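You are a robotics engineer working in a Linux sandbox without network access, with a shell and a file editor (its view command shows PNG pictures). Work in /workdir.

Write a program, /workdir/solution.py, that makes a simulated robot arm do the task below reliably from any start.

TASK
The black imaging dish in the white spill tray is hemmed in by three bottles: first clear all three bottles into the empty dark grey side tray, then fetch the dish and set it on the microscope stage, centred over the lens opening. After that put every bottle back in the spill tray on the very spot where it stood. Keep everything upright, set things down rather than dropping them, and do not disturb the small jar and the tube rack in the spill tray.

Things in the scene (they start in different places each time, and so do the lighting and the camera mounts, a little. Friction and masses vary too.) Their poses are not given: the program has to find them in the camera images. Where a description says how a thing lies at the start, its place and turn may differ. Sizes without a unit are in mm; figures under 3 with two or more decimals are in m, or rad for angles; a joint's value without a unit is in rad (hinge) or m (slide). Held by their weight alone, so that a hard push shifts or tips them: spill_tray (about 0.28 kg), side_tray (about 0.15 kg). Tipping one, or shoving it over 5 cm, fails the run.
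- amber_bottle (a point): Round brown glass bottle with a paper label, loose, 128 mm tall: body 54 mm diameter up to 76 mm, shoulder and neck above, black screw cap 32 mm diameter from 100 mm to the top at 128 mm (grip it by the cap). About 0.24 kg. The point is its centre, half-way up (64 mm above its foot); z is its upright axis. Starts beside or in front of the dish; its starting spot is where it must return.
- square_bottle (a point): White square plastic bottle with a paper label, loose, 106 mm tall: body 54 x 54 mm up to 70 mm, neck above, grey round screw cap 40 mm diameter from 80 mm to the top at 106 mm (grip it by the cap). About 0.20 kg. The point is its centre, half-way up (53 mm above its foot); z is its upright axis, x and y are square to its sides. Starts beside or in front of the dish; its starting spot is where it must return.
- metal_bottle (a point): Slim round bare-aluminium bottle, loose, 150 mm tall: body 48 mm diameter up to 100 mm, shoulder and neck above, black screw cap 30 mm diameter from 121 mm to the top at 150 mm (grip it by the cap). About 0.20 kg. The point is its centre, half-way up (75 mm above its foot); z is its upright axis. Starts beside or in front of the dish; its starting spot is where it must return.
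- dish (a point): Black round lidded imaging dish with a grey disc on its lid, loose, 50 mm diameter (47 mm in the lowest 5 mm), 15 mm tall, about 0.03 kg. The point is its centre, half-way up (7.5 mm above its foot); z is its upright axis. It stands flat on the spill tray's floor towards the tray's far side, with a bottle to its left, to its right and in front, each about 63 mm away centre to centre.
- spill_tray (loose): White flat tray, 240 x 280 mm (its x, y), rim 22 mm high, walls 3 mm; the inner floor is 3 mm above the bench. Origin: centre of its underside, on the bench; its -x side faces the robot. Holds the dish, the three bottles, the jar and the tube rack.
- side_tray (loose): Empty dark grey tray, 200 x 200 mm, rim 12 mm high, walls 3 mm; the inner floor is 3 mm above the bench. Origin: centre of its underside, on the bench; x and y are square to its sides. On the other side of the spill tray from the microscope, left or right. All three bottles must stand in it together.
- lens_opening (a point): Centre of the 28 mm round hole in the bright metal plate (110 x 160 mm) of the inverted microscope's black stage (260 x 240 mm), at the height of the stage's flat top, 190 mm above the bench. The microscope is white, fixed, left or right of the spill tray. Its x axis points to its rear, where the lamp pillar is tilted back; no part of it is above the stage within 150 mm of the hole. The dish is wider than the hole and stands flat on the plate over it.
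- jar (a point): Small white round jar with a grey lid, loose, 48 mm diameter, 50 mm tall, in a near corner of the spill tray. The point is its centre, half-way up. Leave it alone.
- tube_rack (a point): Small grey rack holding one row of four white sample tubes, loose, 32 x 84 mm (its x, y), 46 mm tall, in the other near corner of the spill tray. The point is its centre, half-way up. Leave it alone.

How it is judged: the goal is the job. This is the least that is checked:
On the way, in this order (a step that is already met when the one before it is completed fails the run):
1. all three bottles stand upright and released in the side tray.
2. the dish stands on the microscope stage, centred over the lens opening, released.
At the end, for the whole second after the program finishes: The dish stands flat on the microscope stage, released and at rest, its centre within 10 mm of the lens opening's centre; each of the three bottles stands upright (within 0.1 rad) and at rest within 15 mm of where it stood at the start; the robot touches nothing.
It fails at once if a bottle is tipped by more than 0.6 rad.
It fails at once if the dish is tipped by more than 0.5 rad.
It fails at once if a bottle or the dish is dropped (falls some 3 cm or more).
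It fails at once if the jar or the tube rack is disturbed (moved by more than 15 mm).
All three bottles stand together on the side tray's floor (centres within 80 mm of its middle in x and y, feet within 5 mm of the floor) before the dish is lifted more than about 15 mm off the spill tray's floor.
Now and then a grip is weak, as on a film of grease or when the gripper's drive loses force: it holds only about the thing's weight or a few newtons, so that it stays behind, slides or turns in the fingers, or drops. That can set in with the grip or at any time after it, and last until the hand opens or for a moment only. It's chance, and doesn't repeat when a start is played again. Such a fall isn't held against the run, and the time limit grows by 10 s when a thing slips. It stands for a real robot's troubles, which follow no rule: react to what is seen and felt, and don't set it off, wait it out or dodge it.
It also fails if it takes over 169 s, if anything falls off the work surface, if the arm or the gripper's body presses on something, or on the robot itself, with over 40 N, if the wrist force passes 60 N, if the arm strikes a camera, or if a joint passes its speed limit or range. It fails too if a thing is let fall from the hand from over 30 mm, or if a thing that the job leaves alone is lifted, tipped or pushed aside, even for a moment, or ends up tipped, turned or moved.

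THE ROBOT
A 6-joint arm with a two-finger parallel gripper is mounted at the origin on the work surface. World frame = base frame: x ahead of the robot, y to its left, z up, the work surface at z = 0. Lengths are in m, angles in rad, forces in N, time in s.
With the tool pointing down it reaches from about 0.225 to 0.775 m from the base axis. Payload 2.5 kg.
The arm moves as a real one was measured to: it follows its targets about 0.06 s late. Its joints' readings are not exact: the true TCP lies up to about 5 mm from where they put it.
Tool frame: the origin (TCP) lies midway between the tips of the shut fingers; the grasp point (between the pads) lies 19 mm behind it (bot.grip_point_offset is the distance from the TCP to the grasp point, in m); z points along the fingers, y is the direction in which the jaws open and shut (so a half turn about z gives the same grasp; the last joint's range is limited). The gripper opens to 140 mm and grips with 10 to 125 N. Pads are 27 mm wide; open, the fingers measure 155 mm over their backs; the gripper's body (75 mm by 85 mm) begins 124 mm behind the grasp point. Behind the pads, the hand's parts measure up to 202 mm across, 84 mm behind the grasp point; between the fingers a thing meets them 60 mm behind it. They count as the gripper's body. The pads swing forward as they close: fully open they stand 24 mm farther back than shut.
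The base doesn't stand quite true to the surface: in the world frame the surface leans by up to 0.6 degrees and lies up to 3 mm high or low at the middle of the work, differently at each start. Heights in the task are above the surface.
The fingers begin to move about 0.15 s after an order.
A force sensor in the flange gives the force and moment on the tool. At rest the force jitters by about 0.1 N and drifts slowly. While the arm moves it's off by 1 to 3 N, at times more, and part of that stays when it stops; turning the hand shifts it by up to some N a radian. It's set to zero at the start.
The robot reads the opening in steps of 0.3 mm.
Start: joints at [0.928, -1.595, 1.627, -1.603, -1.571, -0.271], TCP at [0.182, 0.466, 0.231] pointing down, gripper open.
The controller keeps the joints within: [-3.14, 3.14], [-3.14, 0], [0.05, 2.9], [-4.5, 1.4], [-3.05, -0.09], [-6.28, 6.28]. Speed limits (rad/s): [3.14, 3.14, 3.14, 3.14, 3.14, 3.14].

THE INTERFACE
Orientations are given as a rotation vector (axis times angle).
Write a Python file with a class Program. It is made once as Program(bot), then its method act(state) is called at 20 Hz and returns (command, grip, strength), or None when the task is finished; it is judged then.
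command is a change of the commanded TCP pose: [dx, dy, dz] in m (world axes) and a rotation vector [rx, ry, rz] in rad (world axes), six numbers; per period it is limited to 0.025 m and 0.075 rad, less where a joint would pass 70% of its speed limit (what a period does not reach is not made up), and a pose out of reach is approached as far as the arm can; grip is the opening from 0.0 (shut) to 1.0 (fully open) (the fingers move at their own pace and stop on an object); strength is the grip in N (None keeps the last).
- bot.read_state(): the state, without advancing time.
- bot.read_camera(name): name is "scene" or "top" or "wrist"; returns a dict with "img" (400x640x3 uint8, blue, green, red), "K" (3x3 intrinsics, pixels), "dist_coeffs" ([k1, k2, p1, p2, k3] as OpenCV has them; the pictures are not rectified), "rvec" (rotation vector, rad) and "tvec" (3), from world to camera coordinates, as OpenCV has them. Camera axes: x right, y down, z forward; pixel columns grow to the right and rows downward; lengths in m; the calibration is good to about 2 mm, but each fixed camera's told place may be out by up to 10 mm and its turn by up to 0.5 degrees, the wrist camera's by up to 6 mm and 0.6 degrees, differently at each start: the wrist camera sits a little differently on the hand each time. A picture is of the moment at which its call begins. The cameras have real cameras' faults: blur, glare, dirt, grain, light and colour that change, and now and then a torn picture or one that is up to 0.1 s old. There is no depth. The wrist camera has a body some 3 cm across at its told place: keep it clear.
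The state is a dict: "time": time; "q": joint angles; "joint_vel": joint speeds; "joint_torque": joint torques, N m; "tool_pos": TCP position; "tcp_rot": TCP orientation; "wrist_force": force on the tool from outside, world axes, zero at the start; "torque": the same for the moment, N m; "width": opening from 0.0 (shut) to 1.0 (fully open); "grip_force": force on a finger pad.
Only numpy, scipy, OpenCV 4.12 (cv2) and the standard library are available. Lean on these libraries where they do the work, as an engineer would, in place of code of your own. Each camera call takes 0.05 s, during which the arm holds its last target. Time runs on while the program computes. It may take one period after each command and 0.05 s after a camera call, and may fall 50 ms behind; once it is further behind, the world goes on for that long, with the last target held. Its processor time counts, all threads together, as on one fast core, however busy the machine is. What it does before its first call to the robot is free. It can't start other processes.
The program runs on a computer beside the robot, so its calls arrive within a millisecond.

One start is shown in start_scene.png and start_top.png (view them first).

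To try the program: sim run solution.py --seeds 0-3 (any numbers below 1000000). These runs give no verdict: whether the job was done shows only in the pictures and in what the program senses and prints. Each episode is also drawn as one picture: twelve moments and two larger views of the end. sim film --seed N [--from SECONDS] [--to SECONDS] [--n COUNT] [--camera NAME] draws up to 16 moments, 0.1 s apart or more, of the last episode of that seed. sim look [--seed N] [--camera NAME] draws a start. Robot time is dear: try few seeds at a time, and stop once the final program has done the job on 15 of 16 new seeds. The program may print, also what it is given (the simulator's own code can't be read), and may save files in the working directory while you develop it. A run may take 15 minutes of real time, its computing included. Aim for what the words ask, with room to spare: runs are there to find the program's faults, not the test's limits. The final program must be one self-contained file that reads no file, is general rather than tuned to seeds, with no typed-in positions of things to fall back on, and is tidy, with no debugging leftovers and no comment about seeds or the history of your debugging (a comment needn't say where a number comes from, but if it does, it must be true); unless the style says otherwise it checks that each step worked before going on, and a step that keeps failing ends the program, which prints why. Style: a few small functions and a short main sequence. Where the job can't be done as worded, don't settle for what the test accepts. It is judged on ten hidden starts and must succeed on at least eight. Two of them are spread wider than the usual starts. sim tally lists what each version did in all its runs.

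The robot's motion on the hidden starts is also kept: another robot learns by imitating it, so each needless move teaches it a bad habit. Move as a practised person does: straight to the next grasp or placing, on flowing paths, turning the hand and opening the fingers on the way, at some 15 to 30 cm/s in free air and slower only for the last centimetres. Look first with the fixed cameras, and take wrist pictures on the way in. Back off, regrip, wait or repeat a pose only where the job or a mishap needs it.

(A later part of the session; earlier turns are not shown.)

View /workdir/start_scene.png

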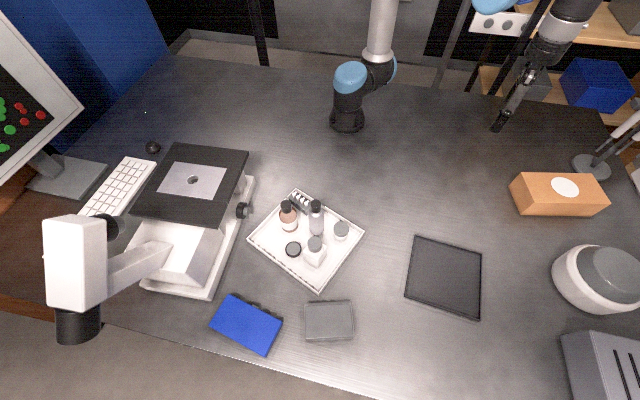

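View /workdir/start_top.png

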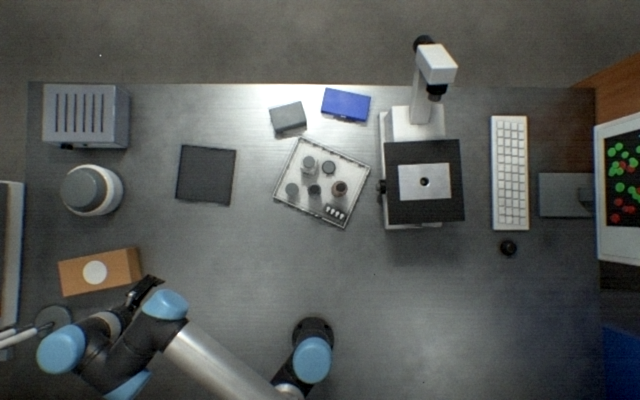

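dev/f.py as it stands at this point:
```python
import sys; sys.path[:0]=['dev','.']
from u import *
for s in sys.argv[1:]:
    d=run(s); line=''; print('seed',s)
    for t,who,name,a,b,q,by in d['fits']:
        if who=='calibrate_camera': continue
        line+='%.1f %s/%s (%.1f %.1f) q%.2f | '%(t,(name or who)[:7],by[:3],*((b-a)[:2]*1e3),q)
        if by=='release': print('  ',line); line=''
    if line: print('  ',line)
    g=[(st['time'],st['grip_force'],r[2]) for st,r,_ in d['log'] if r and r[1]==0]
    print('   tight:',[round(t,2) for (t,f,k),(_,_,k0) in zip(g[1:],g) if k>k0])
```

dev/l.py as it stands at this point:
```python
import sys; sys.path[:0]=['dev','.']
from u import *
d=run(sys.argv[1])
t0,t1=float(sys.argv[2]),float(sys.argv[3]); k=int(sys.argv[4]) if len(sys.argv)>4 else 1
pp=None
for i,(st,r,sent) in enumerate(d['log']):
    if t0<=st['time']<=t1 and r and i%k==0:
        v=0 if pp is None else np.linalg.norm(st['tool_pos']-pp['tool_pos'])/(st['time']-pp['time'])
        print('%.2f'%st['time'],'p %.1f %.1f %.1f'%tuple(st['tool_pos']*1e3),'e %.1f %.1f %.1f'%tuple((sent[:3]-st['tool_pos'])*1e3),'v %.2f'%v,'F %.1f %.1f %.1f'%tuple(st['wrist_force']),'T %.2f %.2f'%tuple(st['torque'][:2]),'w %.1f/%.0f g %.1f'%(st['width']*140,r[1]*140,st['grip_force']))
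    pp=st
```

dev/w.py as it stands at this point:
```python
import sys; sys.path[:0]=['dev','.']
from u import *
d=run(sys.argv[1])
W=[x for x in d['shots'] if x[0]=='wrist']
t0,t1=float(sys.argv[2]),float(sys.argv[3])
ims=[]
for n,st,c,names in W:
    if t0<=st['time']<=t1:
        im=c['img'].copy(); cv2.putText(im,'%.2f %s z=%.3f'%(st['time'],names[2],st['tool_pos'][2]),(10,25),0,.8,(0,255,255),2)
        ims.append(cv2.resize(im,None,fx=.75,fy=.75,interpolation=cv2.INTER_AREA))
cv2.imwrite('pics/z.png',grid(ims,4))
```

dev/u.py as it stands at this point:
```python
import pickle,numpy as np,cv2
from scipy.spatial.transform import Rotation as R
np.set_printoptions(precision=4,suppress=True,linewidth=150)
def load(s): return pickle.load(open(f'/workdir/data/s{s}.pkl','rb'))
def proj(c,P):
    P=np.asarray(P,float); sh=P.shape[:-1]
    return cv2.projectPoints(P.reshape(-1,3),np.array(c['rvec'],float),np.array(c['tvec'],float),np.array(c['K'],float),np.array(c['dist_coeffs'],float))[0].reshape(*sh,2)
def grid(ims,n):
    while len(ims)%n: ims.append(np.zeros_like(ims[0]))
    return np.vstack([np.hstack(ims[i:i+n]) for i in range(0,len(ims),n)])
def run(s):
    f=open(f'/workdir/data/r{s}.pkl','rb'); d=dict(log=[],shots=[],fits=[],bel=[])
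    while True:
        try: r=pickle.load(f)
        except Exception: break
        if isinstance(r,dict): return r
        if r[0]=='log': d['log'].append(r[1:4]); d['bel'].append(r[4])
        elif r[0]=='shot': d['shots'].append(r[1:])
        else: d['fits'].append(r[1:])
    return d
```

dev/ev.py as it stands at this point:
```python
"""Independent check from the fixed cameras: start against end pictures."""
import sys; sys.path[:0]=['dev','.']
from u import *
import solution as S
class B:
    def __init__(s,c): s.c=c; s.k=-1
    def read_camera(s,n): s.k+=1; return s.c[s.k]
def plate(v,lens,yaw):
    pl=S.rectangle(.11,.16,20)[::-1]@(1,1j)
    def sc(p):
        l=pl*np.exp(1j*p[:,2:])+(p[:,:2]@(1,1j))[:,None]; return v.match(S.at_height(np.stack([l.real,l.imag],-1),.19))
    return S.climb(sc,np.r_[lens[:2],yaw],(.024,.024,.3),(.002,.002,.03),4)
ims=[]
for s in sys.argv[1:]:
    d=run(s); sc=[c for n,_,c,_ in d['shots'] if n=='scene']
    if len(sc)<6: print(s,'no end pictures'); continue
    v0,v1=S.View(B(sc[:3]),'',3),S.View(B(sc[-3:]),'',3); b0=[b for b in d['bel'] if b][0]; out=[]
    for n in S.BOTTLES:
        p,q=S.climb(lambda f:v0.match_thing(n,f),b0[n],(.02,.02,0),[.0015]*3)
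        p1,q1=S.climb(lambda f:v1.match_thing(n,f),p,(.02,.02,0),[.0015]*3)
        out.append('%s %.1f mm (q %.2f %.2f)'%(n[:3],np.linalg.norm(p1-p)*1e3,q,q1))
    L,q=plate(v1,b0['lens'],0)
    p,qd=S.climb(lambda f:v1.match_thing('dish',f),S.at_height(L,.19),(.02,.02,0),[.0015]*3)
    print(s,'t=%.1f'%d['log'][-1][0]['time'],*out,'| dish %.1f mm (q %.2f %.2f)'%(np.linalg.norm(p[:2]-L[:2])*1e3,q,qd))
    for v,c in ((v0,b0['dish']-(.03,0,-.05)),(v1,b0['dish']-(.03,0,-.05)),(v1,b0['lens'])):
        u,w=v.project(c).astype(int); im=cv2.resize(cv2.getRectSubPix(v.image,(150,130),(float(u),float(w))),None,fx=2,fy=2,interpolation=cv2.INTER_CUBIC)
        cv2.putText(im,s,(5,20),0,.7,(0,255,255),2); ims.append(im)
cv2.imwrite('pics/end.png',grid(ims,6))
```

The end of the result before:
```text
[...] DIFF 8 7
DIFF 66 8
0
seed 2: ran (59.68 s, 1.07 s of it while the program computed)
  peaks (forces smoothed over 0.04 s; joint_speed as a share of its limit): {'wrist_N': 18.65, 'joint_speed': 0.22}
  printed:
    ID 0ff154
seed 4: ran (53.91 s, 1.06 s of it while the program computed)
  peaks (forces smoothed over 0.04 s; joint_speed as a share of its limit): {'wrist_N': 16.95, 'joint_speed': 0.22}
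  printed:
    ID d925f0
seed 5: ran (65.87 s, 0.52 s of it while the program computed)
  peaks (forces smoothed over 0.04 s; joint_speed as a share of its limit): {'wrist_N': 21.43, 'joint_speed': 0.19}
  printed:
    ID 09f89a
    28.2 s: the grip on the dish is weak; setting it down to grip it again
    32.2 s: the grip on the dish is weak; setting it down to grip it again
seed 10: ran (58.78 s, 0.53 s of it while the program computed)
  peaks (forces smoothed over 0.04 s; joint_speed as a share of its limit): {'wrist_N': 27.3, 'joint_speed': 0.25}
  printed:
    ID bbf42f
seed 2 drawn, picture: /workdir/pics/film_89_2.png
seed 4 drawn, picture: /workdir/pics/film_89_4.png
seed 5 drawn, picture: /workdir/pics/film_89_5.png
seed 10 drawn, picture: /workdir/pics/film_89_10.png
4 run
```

```bash
cd /workdir; python3 dev/f.py 5 10; python3 dev/ev.py 2 4 5 10; python3 dev/l.py 5 26.9 29.6; echo; python3 dev/l.py 5 31.3 32.6; python3 dev/w.py 5 25 41
```

View /workdir/pics/end.png

```text
seed 5
   3.7 align_b/app (0.0 -3.2) q0.52 | 4.1 amber b/app (1.5 -0.2) q0.71 | 4.7 amber b/app (0.0 0.9) q0.71 | 8.7 amber b/rel (-0.4 0.4) q0.65 | 
   11.3 square /app (0.6 3.0) q0.61 | 11.9 square /app (-2.4 0.6) q0.64 | 16.0 square /rel (-2.8 -0.2) q0.55 | 
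   18.9 metal b/app (0.0 1.3) q0.77 | 19.5 metal b/app (0.0 0.2) q0.79 | 23.7 metal b/rel (0.2 0.9) q0.66 | 
   26.1 dish/app (1.3 1.1) q0.82 | 27.6 dish/app (-0.6 -0.2) q0.64 | 29.4 dish/rel (-0.2 -0.9) q0.62 | 
   30.2 dish/app (0.9 0.4) q0.81 | 31.6 dish/app (-0.6 0.4) q0.65 | 33.4 dish/rel (-0.2 -0.9) q0.62 | 
   34.2 dish/app (0.9 0.4) q0.81 | 35.5 dish/app (-0.6 0.6) q0.65 | 38.3 sight_l/car (-2.3 0.3) q0.74 | 39.7 dish/rel (0.4 0.4) q0.71 | 
   43.3 metal b/app (-0.6 -1.1) q0.68 | 43.9 metal b/app (0.0 0.8) q0.65 | 48.3 metal b/rel (-0.2 -0.9) q0.77 | 
   51.2 square /app (-0.4 -1.0) q0.56 | 51.8 square /app (0.6 0.6) q0.69 | 56.1 square /rel (0.9 1.5) q0.64 | 
   58.7 amber b/app (-0.6 -1.5) q0.63 | 59.3 amber b/app (0.2 1.5) q0.61 | 63.5 amber b/rel (0.2 0.8) q0.73 | 
   tight: []
seed 10
   3.9 align_b/app (1.2 -10.0) q0.61 | 4.5 square /app (-0.9 0.6) q0.67 | 5.1 square /app (0.4 0.0) q0.74 | 9.4 square /rel (2.3 0.2) q0.51 | 
   12.0 amber b/app (0.8 2.4) q0.64 | 12.7 amber b/app (-0.2 0.7) q0.64 | 17.0 amber b/rel (0.7 0.2) q0.67 | 
   19.9 metal b/app (0.0 0.6) q0.68 | 20.5 metal b/app (1.1 1.4) q0.73 | 25.0 metal b/rel (0.2 0.0) q0.44 | 
   27.4 dish/app (1.9 0.8) q0.79 | 28.9 dish/app (0.6 0.0) q0.68 | 31.5 sight_l/car (4.3 2.3) q0.71 | 32.6 dish/rel (0.3 -0.2) q0.60 | 
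   36.1 metal b/app (0.9 -0.5) q0.54 | 36.7 metal b/app (0.2 0.8) q0.45 | 41.1 metal b/rel (-0.2 -0.6) q0.76 | 
   44.0 amber b/app (-0.6 -1.3) q0.63 | 44.6 amber b/app (1.1 0.9) q0.64 | 48.9 amber b/rel (-0.4 -0.2) q0.66 | 
   51.5 square /app (-0.2 0.0) q0.46 | 52.1 square /app (-0.2 -0.2) q0.51 | 56.4 square /rel (-1.1 0.0) q0.68 | 
   tight: []
2 t=58.1 amb 0.9 mm (q 0.67 0.65) squ 0.7 mm (q 0.70 0.51) met 0.2 mm (q 0.74 0.71) | dish 2.1 mm (q 0.95 0.88)
4 t=52.3 amb 2.3 mm (q 0.68 0.49) squ 2.1 mm (q 0.77 0.75) met 2.3 mm (q 0.76 0.76) | dish 2.7 mm (q 0.95 0.83)
5 t=64.3 amb 6.9 mm (q 0.52 0.42) squ 3.5 mm (q 0.81 0.73) met 1.0 mm (q 0.74 0.70) | dish 6.6 mm (q 0.95 0.81)
10 t=57.2 amb 0.3 mm (q 0.73 0.76) squ 3.6 mm (q 0.74 0.45) met 6.9 mm (q 0.59 0.59) | dish 3.8 mm (q 0.90 0.78)
26.92 p 638.7 0.3 6.1 e 0.0 -0.0 -2.1 v 0.02 F -0.1 0.3 0.5 T -0.02 0.04 w 69.9/70 g 0.0
26.97 p 638.7 0.3 5.1 e 0.0 -0.0 -2.1 v 0.02 F -0.3 -0.7 0.0 T -0.06 0.03 w 69.9/70 g 0.0
27.02 p 638.7 0.3 4.1 e 0.0 0.0 -2.1 v 0.02 F 0.6 -0.4 -0.3 T -0.05 -0.01 w 69.9/70 g 0.0
27.07 p 638.7 0.3 3.1 e 0.0 -0.0 -2.1 v 0.02 F 1.1 -1.7 -0.4 T -0.09 -0.04 w 69.9/70 g 0.0
27.12 p 638.7 0.3 2.1 e -0.0 0.0 -2.1 v 0.02 F 0.4 -1.0 0.5 T -0.08 -0.03 w 69.9/70 g 0.0
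27.17 p 638.7 0.3 1.1 e 0.0 -0.0 -2.1 v 0.02 F 0.2 -0.7 0.1 T -0.04 -0.01 w 69.9/70 g 0.0
27.22 p 638.7 0.3 0.1 e 0.0 0.0 -2.1 v 0.02 F -0.4 -0.4 0.7 T -0.05 0.04 w 69.9/70 g 0.0
27.27 p 638.9 0.3 -0.7 e -0.0 0.0 0.1 v 0.02 F -6.2 -0.1 12.4 T 0.17 1.27 w 69.9/70 g 5.9
27.32 p 639.2 0.2 -0.7 e -0.3 0.0 0.3 v 0.01 F -5.2 -0.2 12.2 T 0.11 1.22 w 69.9/70 g 5.9
27.37 p 639.0 0.3 -0.5 e -0.1 0.0 0.7 v 0.01 F -0.8 -0.9 0.1 T -0.08 0.07 w 69.9/70 g 0.0
27.42 p 638.9 0.3 -0.3 e -0.1 0.0 1.4 v 0.00 F -0.5 -1.2 0.1 T -0.09 0.07 w 69.9/70 g 0.0
27.47 p 638.8 0.3 0.2 e -0.0 0.0 2.1 v 0.01 F -0.1 -1.0 0.0 T -0.08 0.05 w 69.9/70 g 0.0
27.52 p 638.8 0.3 1.0 e -0.0 0.0 2.4 v 0.02 F -0.2 -0.9 0.4 T -0.08 0.06 w 69.9/70 g 0.0
27.57 p 638.8 0.3 2.1 e -0.0 0.0 2.3 v 0.02 F 0.3 -0.6 0.5 T -0.06 -0.00 w 69.9/70 g 0.0
27.62 p 638.8 0.3 3.2 e -0.0 0.0 1.7 v 0.02 F -0.5 -1.7 0.1 T -0.07 0.02 w 69.9/0 g 0.0
27.72 p 638.8 0.3 4.5 e -0.1 0.0 0.7 v 0.01 F -0.7 -1.0 -0.5 T -0.07 0.02 w 69.9/0 g 0.0
27.77 p 638.7 0.3 4.9 e -0.0 0.0 0.4 v 0.01 F -0.5 -1.0 -0.0 T -0.07 0.03 w 69.9/0 g 0.0
27.82 p 638.7 0.3 5.2 e -0.0 0.0 0.1 v 0.01 F -0.5 -1.0 -0.4 T -0.07 0.01 w 69.9/0 g 0.0
27.87 p 638.8 0.3 5.3 e -0.1 0.0 -0.0 v 0.00 F -0.5 -1.0 -0.7 T -0.07 0.02 w 60.0/0 g 0.0
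27.92 p 638.7 0.3 5.3 e -0.0 0.0 -0.0 v 0.00 F -2.6 0.1 19.3 T 0.21 1.38 w 48.2/0 g 23.8
27.97 p 638.9 0.3 5.6 e -0.2 0.0 -0.1 v 0.01 F -0.6 -0.6 3.0 T -0.02 0.17 w 47.9/0 g 24.8
28.02 p 638.9 0.3 5.6 e -0.2 0.0 0.8 v 0.00 F -0.4 -0.7 2.2 T -0.03 0.03 w 47.9/0 g 24.8
28.07 p 638.8 0.3 5.7 e -0.1 0.0 2.9 v 0.00 F -1.2 -0.8 -0.6 T -0.03 0.03 w 47.9/0 g 24.8
28.12 p 638.6 0.3 6.4 e 0.1 -0.0 6.2 v 0.01 F -0.7 -0.5 -1.5 T -0.06 0.04 w 47.9/0 g 24.9
28.17 p 638.5 0.3 8.3 e 0.3 -0.0 10.2 v 0.04 F -1.0 -0.6 -2.1 T -0.03 0.03 w 47.9/0 g 24.9
28.22 p 638.4 0.4 12.0 e -0.0 -0.0 0.1 v 0.07 F 0.1 -0.7 -0.7 T -0.08 -0.02 w 49.3/0 g 6.4
28.27 p 639.0 0.2 16.0 e -0.6 0.1 -3.7 v 0.08 F 0.4 0.6 4.9 T -0.02 -0.08 w 49.6/0 g 5.5
28.32 p 639.2 0.2 14.3 e -0.8 0.1 -1.7 v 0.03 F 0.8 -0.6 -2.1 T -0.04 -0.04 w 49.6/0 g 5.3
28.37 p 638.3 0.4 12.5 e 0.0 -0.0 0.6 v 0.04 F -0.7 -0.6 -0.9 T -0.04 0.11 w 49.6/0 g 5.2
28.42 p 638.2 0.4 12.5 e 0.1 -0.0 0.9 v 0.00 F -0.3 -0.5 0.4 T -0.07 0.08 w 49.6/0 g 5.2
28.47 p 638.2 0.4 12.9 e -0.0 -0.0 0.6 v 0.01 F -0.7 -0.8 0.1 T -0.07 0.06 w 49.6/0 g 5.2
28.52 p 638.2 0.3 13.3 e -0.1 0.0 -0.1 v 0.01 F -0.7 -0.9 0.6 T -0.08 0.07 w 49.6/0 g 5.2
28.57 p 638.2 0.3 13.4 e -0.1 0.0 -0.9 v 0.00 F -0.3 -0.4 0.8 T -0.06 0.09 w 49.6/0 g 5.2
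28.62 p 638.2 0.3 13.2 e -0.1 0.0 -1.6 v 0.00 F -1.0 -0.6 0.7 T -0.06 0.07 w 49.6/0 g 5.2
28.67 p 638.2 0.3 12.5 e -0.0 0.0 -2.0 v 0.01 F -1.1 -0.4 0.5 T -0.06 0.07 w 49.6/0 g 5.2
28.72 p 638.2 0.3 11.7 e -0.0 0.0 -2.1 v 0.02 F -0.5 -1.0 0.1 T -0.06 0.06 w 49.6/0 g 5.2
28.77 p 638.1 0.3 10.7 e 0.0 0.0 -2.1 v 0.02 F -1.3 -1.0 -0.0 T -0.06 0.03 w 49.6/0 g 5.2
28.82 p 638.1 0.3 9.7 e 0.0 0.0 -2.1 v 0.02 F -1.0 -1.4 0.3 T -0.11 0.05 w 49.6/0 g 5.2
28.87 p 638.1 0.4 8.7 e 0.0 -0.0 -2.1 v 0.02 F -0.2 -1.5 0.1 T -0.11 0.04 w 49.6/0 g 5.2
28.92 p 638.1 0.4 7.7 e 0.0 -0.0 -2.1 v 0.02 F -0.7 -0.8 -0.1 T -0.05 0.05 w 49.6/0 g 5.2
28.97 p 638.1 0.3 6.7 e 0.0 0.0 -2.1 v 0.02 F -0.7 -0.9 -0.2 T -0.06 0.04 w 49.6/0 g 5.2
29.02 p 638.1 0.3 5.6 e 0.0 0.0 -2.1 v 0.02 F -0.3 -0.4 -0.5 T -0.07 0.03 w 49.6/0 g 5.2
29.07 p 638.1 0.4 4.7 e 0.0 -0.0 -2.1 v 0.02 F 0.1 -1.6 -0.3 T -0.09 0.08 w 49.6/0 g 5.2
29.12 p 638.2 0.3 3.7 e -0.0 0.0 -2.1 v 0.02 F -0.4 -0.6 0.3 T -0.04 0.11 w 49.6/0 g 5.2
29.17 p 638.5 0.3 3.4 e -0.0 -0.0 -0.0 v 0.01 F -7.8 -0.1 21.5 T 0.34 2.54 w 48.2/70 g 24.1
29.22 p 638.7 0.2 3.4 e -0.2 0.0 -0.1 v 0.00 F -5.6 -0.1 17.7 T 0.24 2.11 w 48.2/70 g 23.8
29.27 p 638.7 0.2 3.7 e -0.2 0.0 -0.4 v 0.01 F -0.1 -0.6 1.6 T -0.03 0.13 w 48.2/70 g 24.7
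29.32 p 638.7 0.2 3.7 e -0.2 0.0 -0.4 v 0.00 F -0.2 -0.5 3.1 T 0.00 0.15 w 48.2/70 g 24.8
29.37 p 638.6 0.2 3.5 e -0.1 0.0 0.0 v 0.00 F -0.7 -0.7 0.5 T -0.10 0.07 w 58.1/70 g 0.0
29.42 p 638.5 0.3 3.4 e -0.0 0.0 1.0 v 0.00 F -0.3 -1.1 0.0 T -0.08 0.05 w 68.8/70 g 0.0
29.52 p 638.4 0.3 3.6 e 0.1 -0.0 3.0 v 0.00 F -0.5 -1.0 -0.4 T -0.08 0.05 w 69.9/70 g 0.0
29.57 p 638.4 0.3 4.4 e 0.1 -0.0 6.2 v 0.02 F -0.6 -0.8 -0.2 T -0.06 0.06 w 69.9/70 g 0.0

31.32 p 639.4 -0.6 -0.5 e -0.1 0.0 0.7 v 0.01 F -0.5 -1.1 0.9 T -0.09 0.08 w 69.9/70 g 0.0
31.37 p 639.3 -0.6 -0.3 e -0.1 0.0 1.4 v 0.00 F -0.1 -1.2 0.7 T -0.07 0.08 w 69.9/70 g 0.0
31.42 p 639.2 -0.6 0.2 e -0.0 0.0 2.1 v 0.01 F -0.3 -0.2 -0.3 T -0.04 0.04 w 69.9/70 g 0.0
31.47 p 639.2 -0.6 1.0 e -0.0 0.0 2.4 v 0.02 F -0.2 -1.2 -0.8 T -0.06 0.02 w 69.9/70 g 0.0
31.52 p 639.1 -0.6 2.1 e -0.0 0.0 2.3 v 0.02 F -0.3 -1.4 0.3 T -0.08 0.04 w 69.9/70 g 0.0
31.57 p 639.1 -0.6 3.2 e -0.0 0.0 1.7 v 0.02 F -0.9 -1.6 0.3 T -0.11 0.07 w 69.9/0 g 0.0
31.67 p 639.2 -0.6 4.5 e -0.1 0.0 0.7 v 0.01 F -0.8 -1.5 -0.9 T -0.07 0.02 w 69.9/0 g 0.0
31.72 p 639.1 -0.6 4.8 e -0.0 0.0 0.4 v 0.01 F -0.4 -1.0 -0.2 T -0.07 0.04 w 69.9/0 g 0.0
31.77 p 639.1 -0.6 5.2 e -0.0 0.0 0.1 v 0.01 F -0.5 -1.6 -0.2 T -0.08 0.05 w 69.9/0 g 0.0
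31.82 p 639.2 -0.6 5.3 e -0.1 0.0 -0.0 v 0.00 F -0.4 -1.2 -0.2 T -0.09 0.03 w 60.0/0 g 0.0
31.87 p 639.1 -0.6 5.3 e -0.0 0.0 -0.0 v 0.00 F -3.1 -0.8 19.8 T 0.19 1.31 w 48.2/0 g 23.8
31.92 p 639.3 -0.6 5.5 e -0.2 0.1 -0.1 v 0.01 F -0.6 -1.2 2.6 T -0.06 0.15 w 47.9/0 g 24.8
31.97 p 639.3 -0.6 5.6 e -0.2 0.0 0.8 v 0.00 F 0.1 -0.9 1.9 T -0.08 0.01 w 47.9/0 g 24.8
32.02 p 639.2 -0.6 5.7 e -0.1 0.0 2.9 v 0.00 F -0.5 -0.8 -0.6 T -0.09 0.04 w 47.9/0 g 24.8
32.07 p 639.0 -0.5 6.3 e 0.1 -0.0 6.2 v 0.01 F -0.9 -1.3 -1.0 T -0.09 0.07 w 47.9/0 g 24.9
32.12 p 638.9 -0.5 8.3 e 0.3 -0.0 10.2 v 0.04 F -0.7 -0.6 -2.4 T -0.07 0.02 w 47.9/0 g 24.9
32.17 p 638.8 -0.5 12.0 e -0.0 -0.0 0.1 v 0.07 F -0.6 -1.6 -2.1 T -0.08 0.07 w 49.0/0 g 12.5
32.22 p 639.4 -0.6 16.0 e -0.6 0.1 -3.7 v 0.08 F 1.2 0.5 5.3 T 0.01 -0.06 w 49.0/0 g 10.6
32.27 p 639.6 -0.6 14.3 e -0.8 0.1 -1.7 v 0.03 F 0.7 0.0 -2.0 T -0.05 -0.04 w 49.0/0 g 10.4
32.32 p 638.6 -0.5 12.5 e 0.0 -0.0 0.6 v 0.04 F -0.3 -0.6 -1.4 T -0.08 0.08 w 49.0/0 g 10.3
32.37 p 638.5 -0.5 12.5 e 0.1 -0.0 0.9 v 0.00 F -0.1 -1.2 -0.7 T -0.10 0.03 w 49.0/0 g 10.3
32.42 p 638.6 -0.5 12.9 e -0.0 -0.0 0.6 v 0.01 F -0.5 -1.7 -0.1 T -0.10 0.03 w 49.0/0 g 10.3
32.47 p 638.6 -0.5 13.3 e -0.1 0.0 -0.1 v 0.01 F -0.6 -0.9 0.5 T -0.10 0.06 w 49.0/0 g 10.3
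32.52 p 638.6 -0.5 13.4 e -0.1 0.0 -0.9 v 0.00 F -0.8 -1.1 0.8 T -0.11 0.06 w 49.0/0 g 10.3
32.57 p 638.6 -0.5 13.1 e -0.1 0.0 -1.6 v 0.01 F -0.3 -1.1 0.8 T -0.09 0.06 w 49.0/0 g 10.3
```

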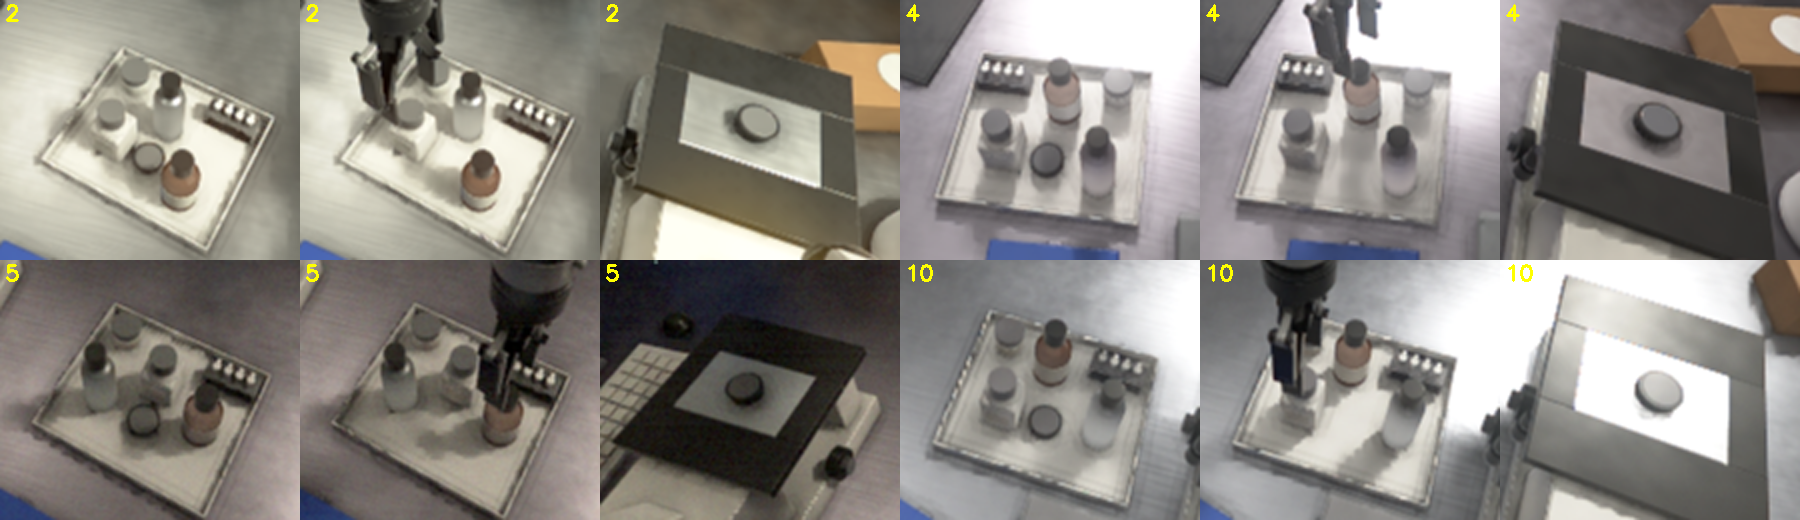

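```bash
cd /workdir; python3 - <<'E'
t=open('dev/ev.py').read()
t=t.replace("    print(s,'t=","""    tp=[c for n,_,c,_ in d['shots'] if n=='top']; vt=S.View(B(tp[-3:]),'',3); Lt,qt=plate(vt,b0['lens'],0)
    pt,qdt=S.climb(lambda f:vt.match_thing('dish',f),S.at_height(Lt,.19),(.02,.02,0),[.0015]*3)
    vt0=S.View(B(tp[:3]),'',3); h,qh=S.climb(lambda f:vt0.match(f[:,None]+S.at_height(S.circle(.014,20),0)),S.at_height(Lt,.19),(.006,.006,0),[.001]*3)
    out.append('| TOP dish-plate %s dish-hole %s (q %.2f %.2f)'%(((pt-S.at_height(Lt,0))[:2]*1e3).round(1),((pt-h)[:2]*1e3).round(1),qt,qdt))
    print(s,'t=""").replace("'| dish %.1f mm (q %.2f %.2f)'%(np.linalg.norm(p[:2]-L[:2])*1e3,q,qd)","'| scene %s'%((p[:2]-L[:2])*1e3).round(1)")
open('dev/ev.py','w').write(t)
E
python3 dev/ev.py 2 3 4 5 6 7 8 9 10
cat > dev/g.py <<'E'
import sys; sys.path[:0]=['dev','.']
from u import *
for s in sys.argv[1:]:
    d=run(s); L=d['log']; on=False; line=[]
    for i,(st,r,_) in enumerate(L):
        g=r is not None and r[1]==0
        if g and not on: a=i
        if on and not g:
            seg=[x[0] for x in L[a:i] if x[0]['time']>L[a][0]['time']+.45]
            if seg:
                f=[x['grip_force'] for x in seg]; w=[x['width']*140 for x in seg]
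                pk=max(np.linalg.norm(x[0]['wrist_force']) for x in L[i-2:i+4])
                line.append('%.0f:w%.0f%+.1f g%.0f dz%+.1f F%.0f'%(seg[0]['time'],w[0],np.ptp(w),min(f),1e3*((L[i][0]['tool_pos'][2]-seg[0]['tool_pos'][2]+.05)%.187-.05),pk))
        on=g
    print(s,' | '.join(line))
E
python3 dev/g.py 2 3 4 5 6 7 8 9 10
```

```text
2 t=58.1 amb 0.9 mm (q 0.67 0.65) squ 0.7 mm (q 0.70 0.51) met 0.2 mm (q 0.74 0.71) | TOP dish-plate [-0.6 -3.2] dish-hole [-0.4 -3.1] (q 0.92 0.54) | scene [-1.   1.9]
3 t=67.9 amb 2.7 mm (q 0.73 0.70) squ 30.0 mm (q 0.65 0.44) met 0.9 mm (q 0.71 0.74) | TOP dish-plate [0.7 2.6] dish-hole [0.3 1. ] (q 0.95 0.88) | scene [0.2 0.6]
4 t=52.3 amb 2.3 mm (q 0.68 0.49) squ 2.1 mm (q 0.77 0.75) met 2.3 mm (q 0.76 0.76) | TOP dish-plate [-1.1 -1.1] dish-hole [-1.   0.9] (q 0.95 0.89) | scene [-2.6 -0.2]
5 t=64.3 amb 6.9 mm (q 0.52 0.42) squ 3.5 mm (q 0.81 0.73) met 1.0 mm (q 0.74 0.70) | TOP dish-plate [1.7 4.5] dish-hole [2.3 2.9] (q 0.95 0.88) | scene [3.8 5.3]
6 t=59.7 amb 1.9 mm (q 0.77 0.72) squ 2.7 mm (q 0.48 0.74) met 1.1 mm (q 0.69 0.69) | TOP dish-plate [1.1 2.1] dish-hole [2.3 3.7] (q 0.95 0.87) | scene [4.5 1.3]
7 t=59.3 amb 4.1 mm (q 0.75 0.73) squ 3.7 mm (q 0.51 0.48) met 0.7 mm (q 0.69 0.65) | TOP dish-plate [-0.2  2.9] dish-hole [-0.8  1.1] (q 0.95 0.89) | scene [0.  0.6]
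8 t=61.8 amb 0.2 mm (q 0.59 0.63) squ 3.9 mm (q 0.38 0.41) met 19.9 mm (q 0.64 0.60) | TOP dish-plate [0.  1.7] dish-hole [0.2 3.5] (q 0.95 0.89) | scene [-0.2  2.1]
9 t=62.6 amb 3.4 mm (q 0.65 0.77) squ 0.9 mm (q 0.70 0.69) met 1.2 mm (q 0.76 0.77) | TOP dish-plate [1.3 0.2] dish-hole [ 1.8 -0.5] (q 0.95 0.85) | scene [1.1 0. ]
10 t=57.2 amb 0.3 mm (q 0.73 0.76) squ 3.6 mm (q 0.74 0.45) met 6.9 mm (q 0.59 0.59) | TOP dish-plate [3.4 1.7] dish-hole [4.8 3.1] (q 0.94 0.85) | scene [3.4 1.7]
2 6:w38+0.0 g26 dz-3.6 F15 | 14:w30+0.0 g26 dz-3.9 F9 | 22:w28+0.0 g25 dz-3.1 F11 | 30:w48+0.0 g25 dz+2.1 F11 | 38:w28+0.0 g25 dz+2.9 F11 | 45:w30+0.0 g25 dz+3.6 F9 | 53:w38+0.0 g26 dz+2.8 F18
3 6:w30+0.0 g25 dz-0.7 F12 | 13:w38+0.0 g25 dz-0.9 F18 | 20:w28+0.0 g24 dz-0.8 F13 | 41:w48+0.0 g25 dz-3.5 F15 | 49:w28+0.0 g24 dz+0.5 F10 | 56:w38+0.0 g25 dz+0.7 F9 | 64:w30+0.0 g25 dz+0.3 F10
4 6:w30+0.0 g25 dz+1.2 F12 | 12:w39+0.0 g25 dz+1.3 F14 | 19:w28+0.0 g25 dz+1.1 F11 | 26:w48+0.0 g25 dz-0.9 F11 | 35:w28+0.0 g25 dz-1.5 F8 | 42:w38+0.0 g25 dz-1.5 F11 | 48:w30+0.0 g25 dz-1.9 F17
5 5:w30+0.0 g25 dz+3.8 F10 | 12:w38+0.0 g26 dz+3.9 F13 | 20:w28+0.0 g24 dz+3.9 F13 | 28:w48+1.6 g5 dz-3.0 F23 | 32:w48+1.1 g10 dz-3.1 F22 | 36:w48+0.0 g25 dz-4.0 F10 | 44:w28+0.0 g24 dz-4.2 F9 | 52:w38+0.0 g25 dz-4.1 F12 | 60:w30+0.0 g24 dz-4.1 F10
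6 6:w30+0.0 g26 dz+0.2 F9 | 14:w38+0.0 g26 dz+0.3 F15 | 23:w28+0.0 g26 dz-0.4 F15 | 31:w48+0.0 g25 dz+1.5 F15 | 40:w28+0.0 g26 dz-1.1 F12 | 47:w38+0.0 g25 dz-1.1 F16 | 55:w30+0.0 g26 dz-1.3 F7
7 5:w30+0.0 g25 dz+4.2 F12 | 12:w38+0.0 g25 dz+3.9 F12 | 20:w28+0.0 g26 dz+4.1 F12 | 28:w48+1.4 g8 dz-5.3 F26 | 38:w28+0.0 g25 dz-4.9 F17 | 46:w38+0.0 g25 dz-4.5 F36 | 54:w30+0.0 g25 dz-4.5 F10
8 6:w28+0.0 g27 dz+0.8 F8 | 14:w30+0.0 g25 dz+0.9 F9 | 22:w38+0.0 g26 dz+0.7 F6 | 31:w48+0.0 g25 dz-0.3 F12 | 41:w38+0.0 g25 dz-1.0 F12 | 49:w30+0.0 g25 dz-1.2 F6 | 57:w28+0.0 g27 dz-1.2 F8
9 6:w30+0.0 g26 dz-1.0 F7 | 14:w28+0.0 g26 dz-1.0 F11 | 22:w38+0.0 g26 dz-1.6 F13 | 31:w48+0.0 g25 dz+1.9 F11 | 40:w38+0.0 g25 dz+0.8 F16 | 49:w28+0.0 g25 dz+0.2 F16 | 57:w30+0.0 g26 dz+0.6 F6
10 6:w39+0.0 g25 dz-1.1 F7 | 13:w30+0.0 g25 dz-1.2 F9 | 21:w28+0.0 g25 dz-1.6 F12 | 29:w48+0.0 g25 dz+0.7 F11 | 37:w28+0.0 g24 dz+1.3 F9 | 45:w30+0.0 g25 dz+0.6 F19 | 53:w39+0.0 g25 dz+0.7 F14
```

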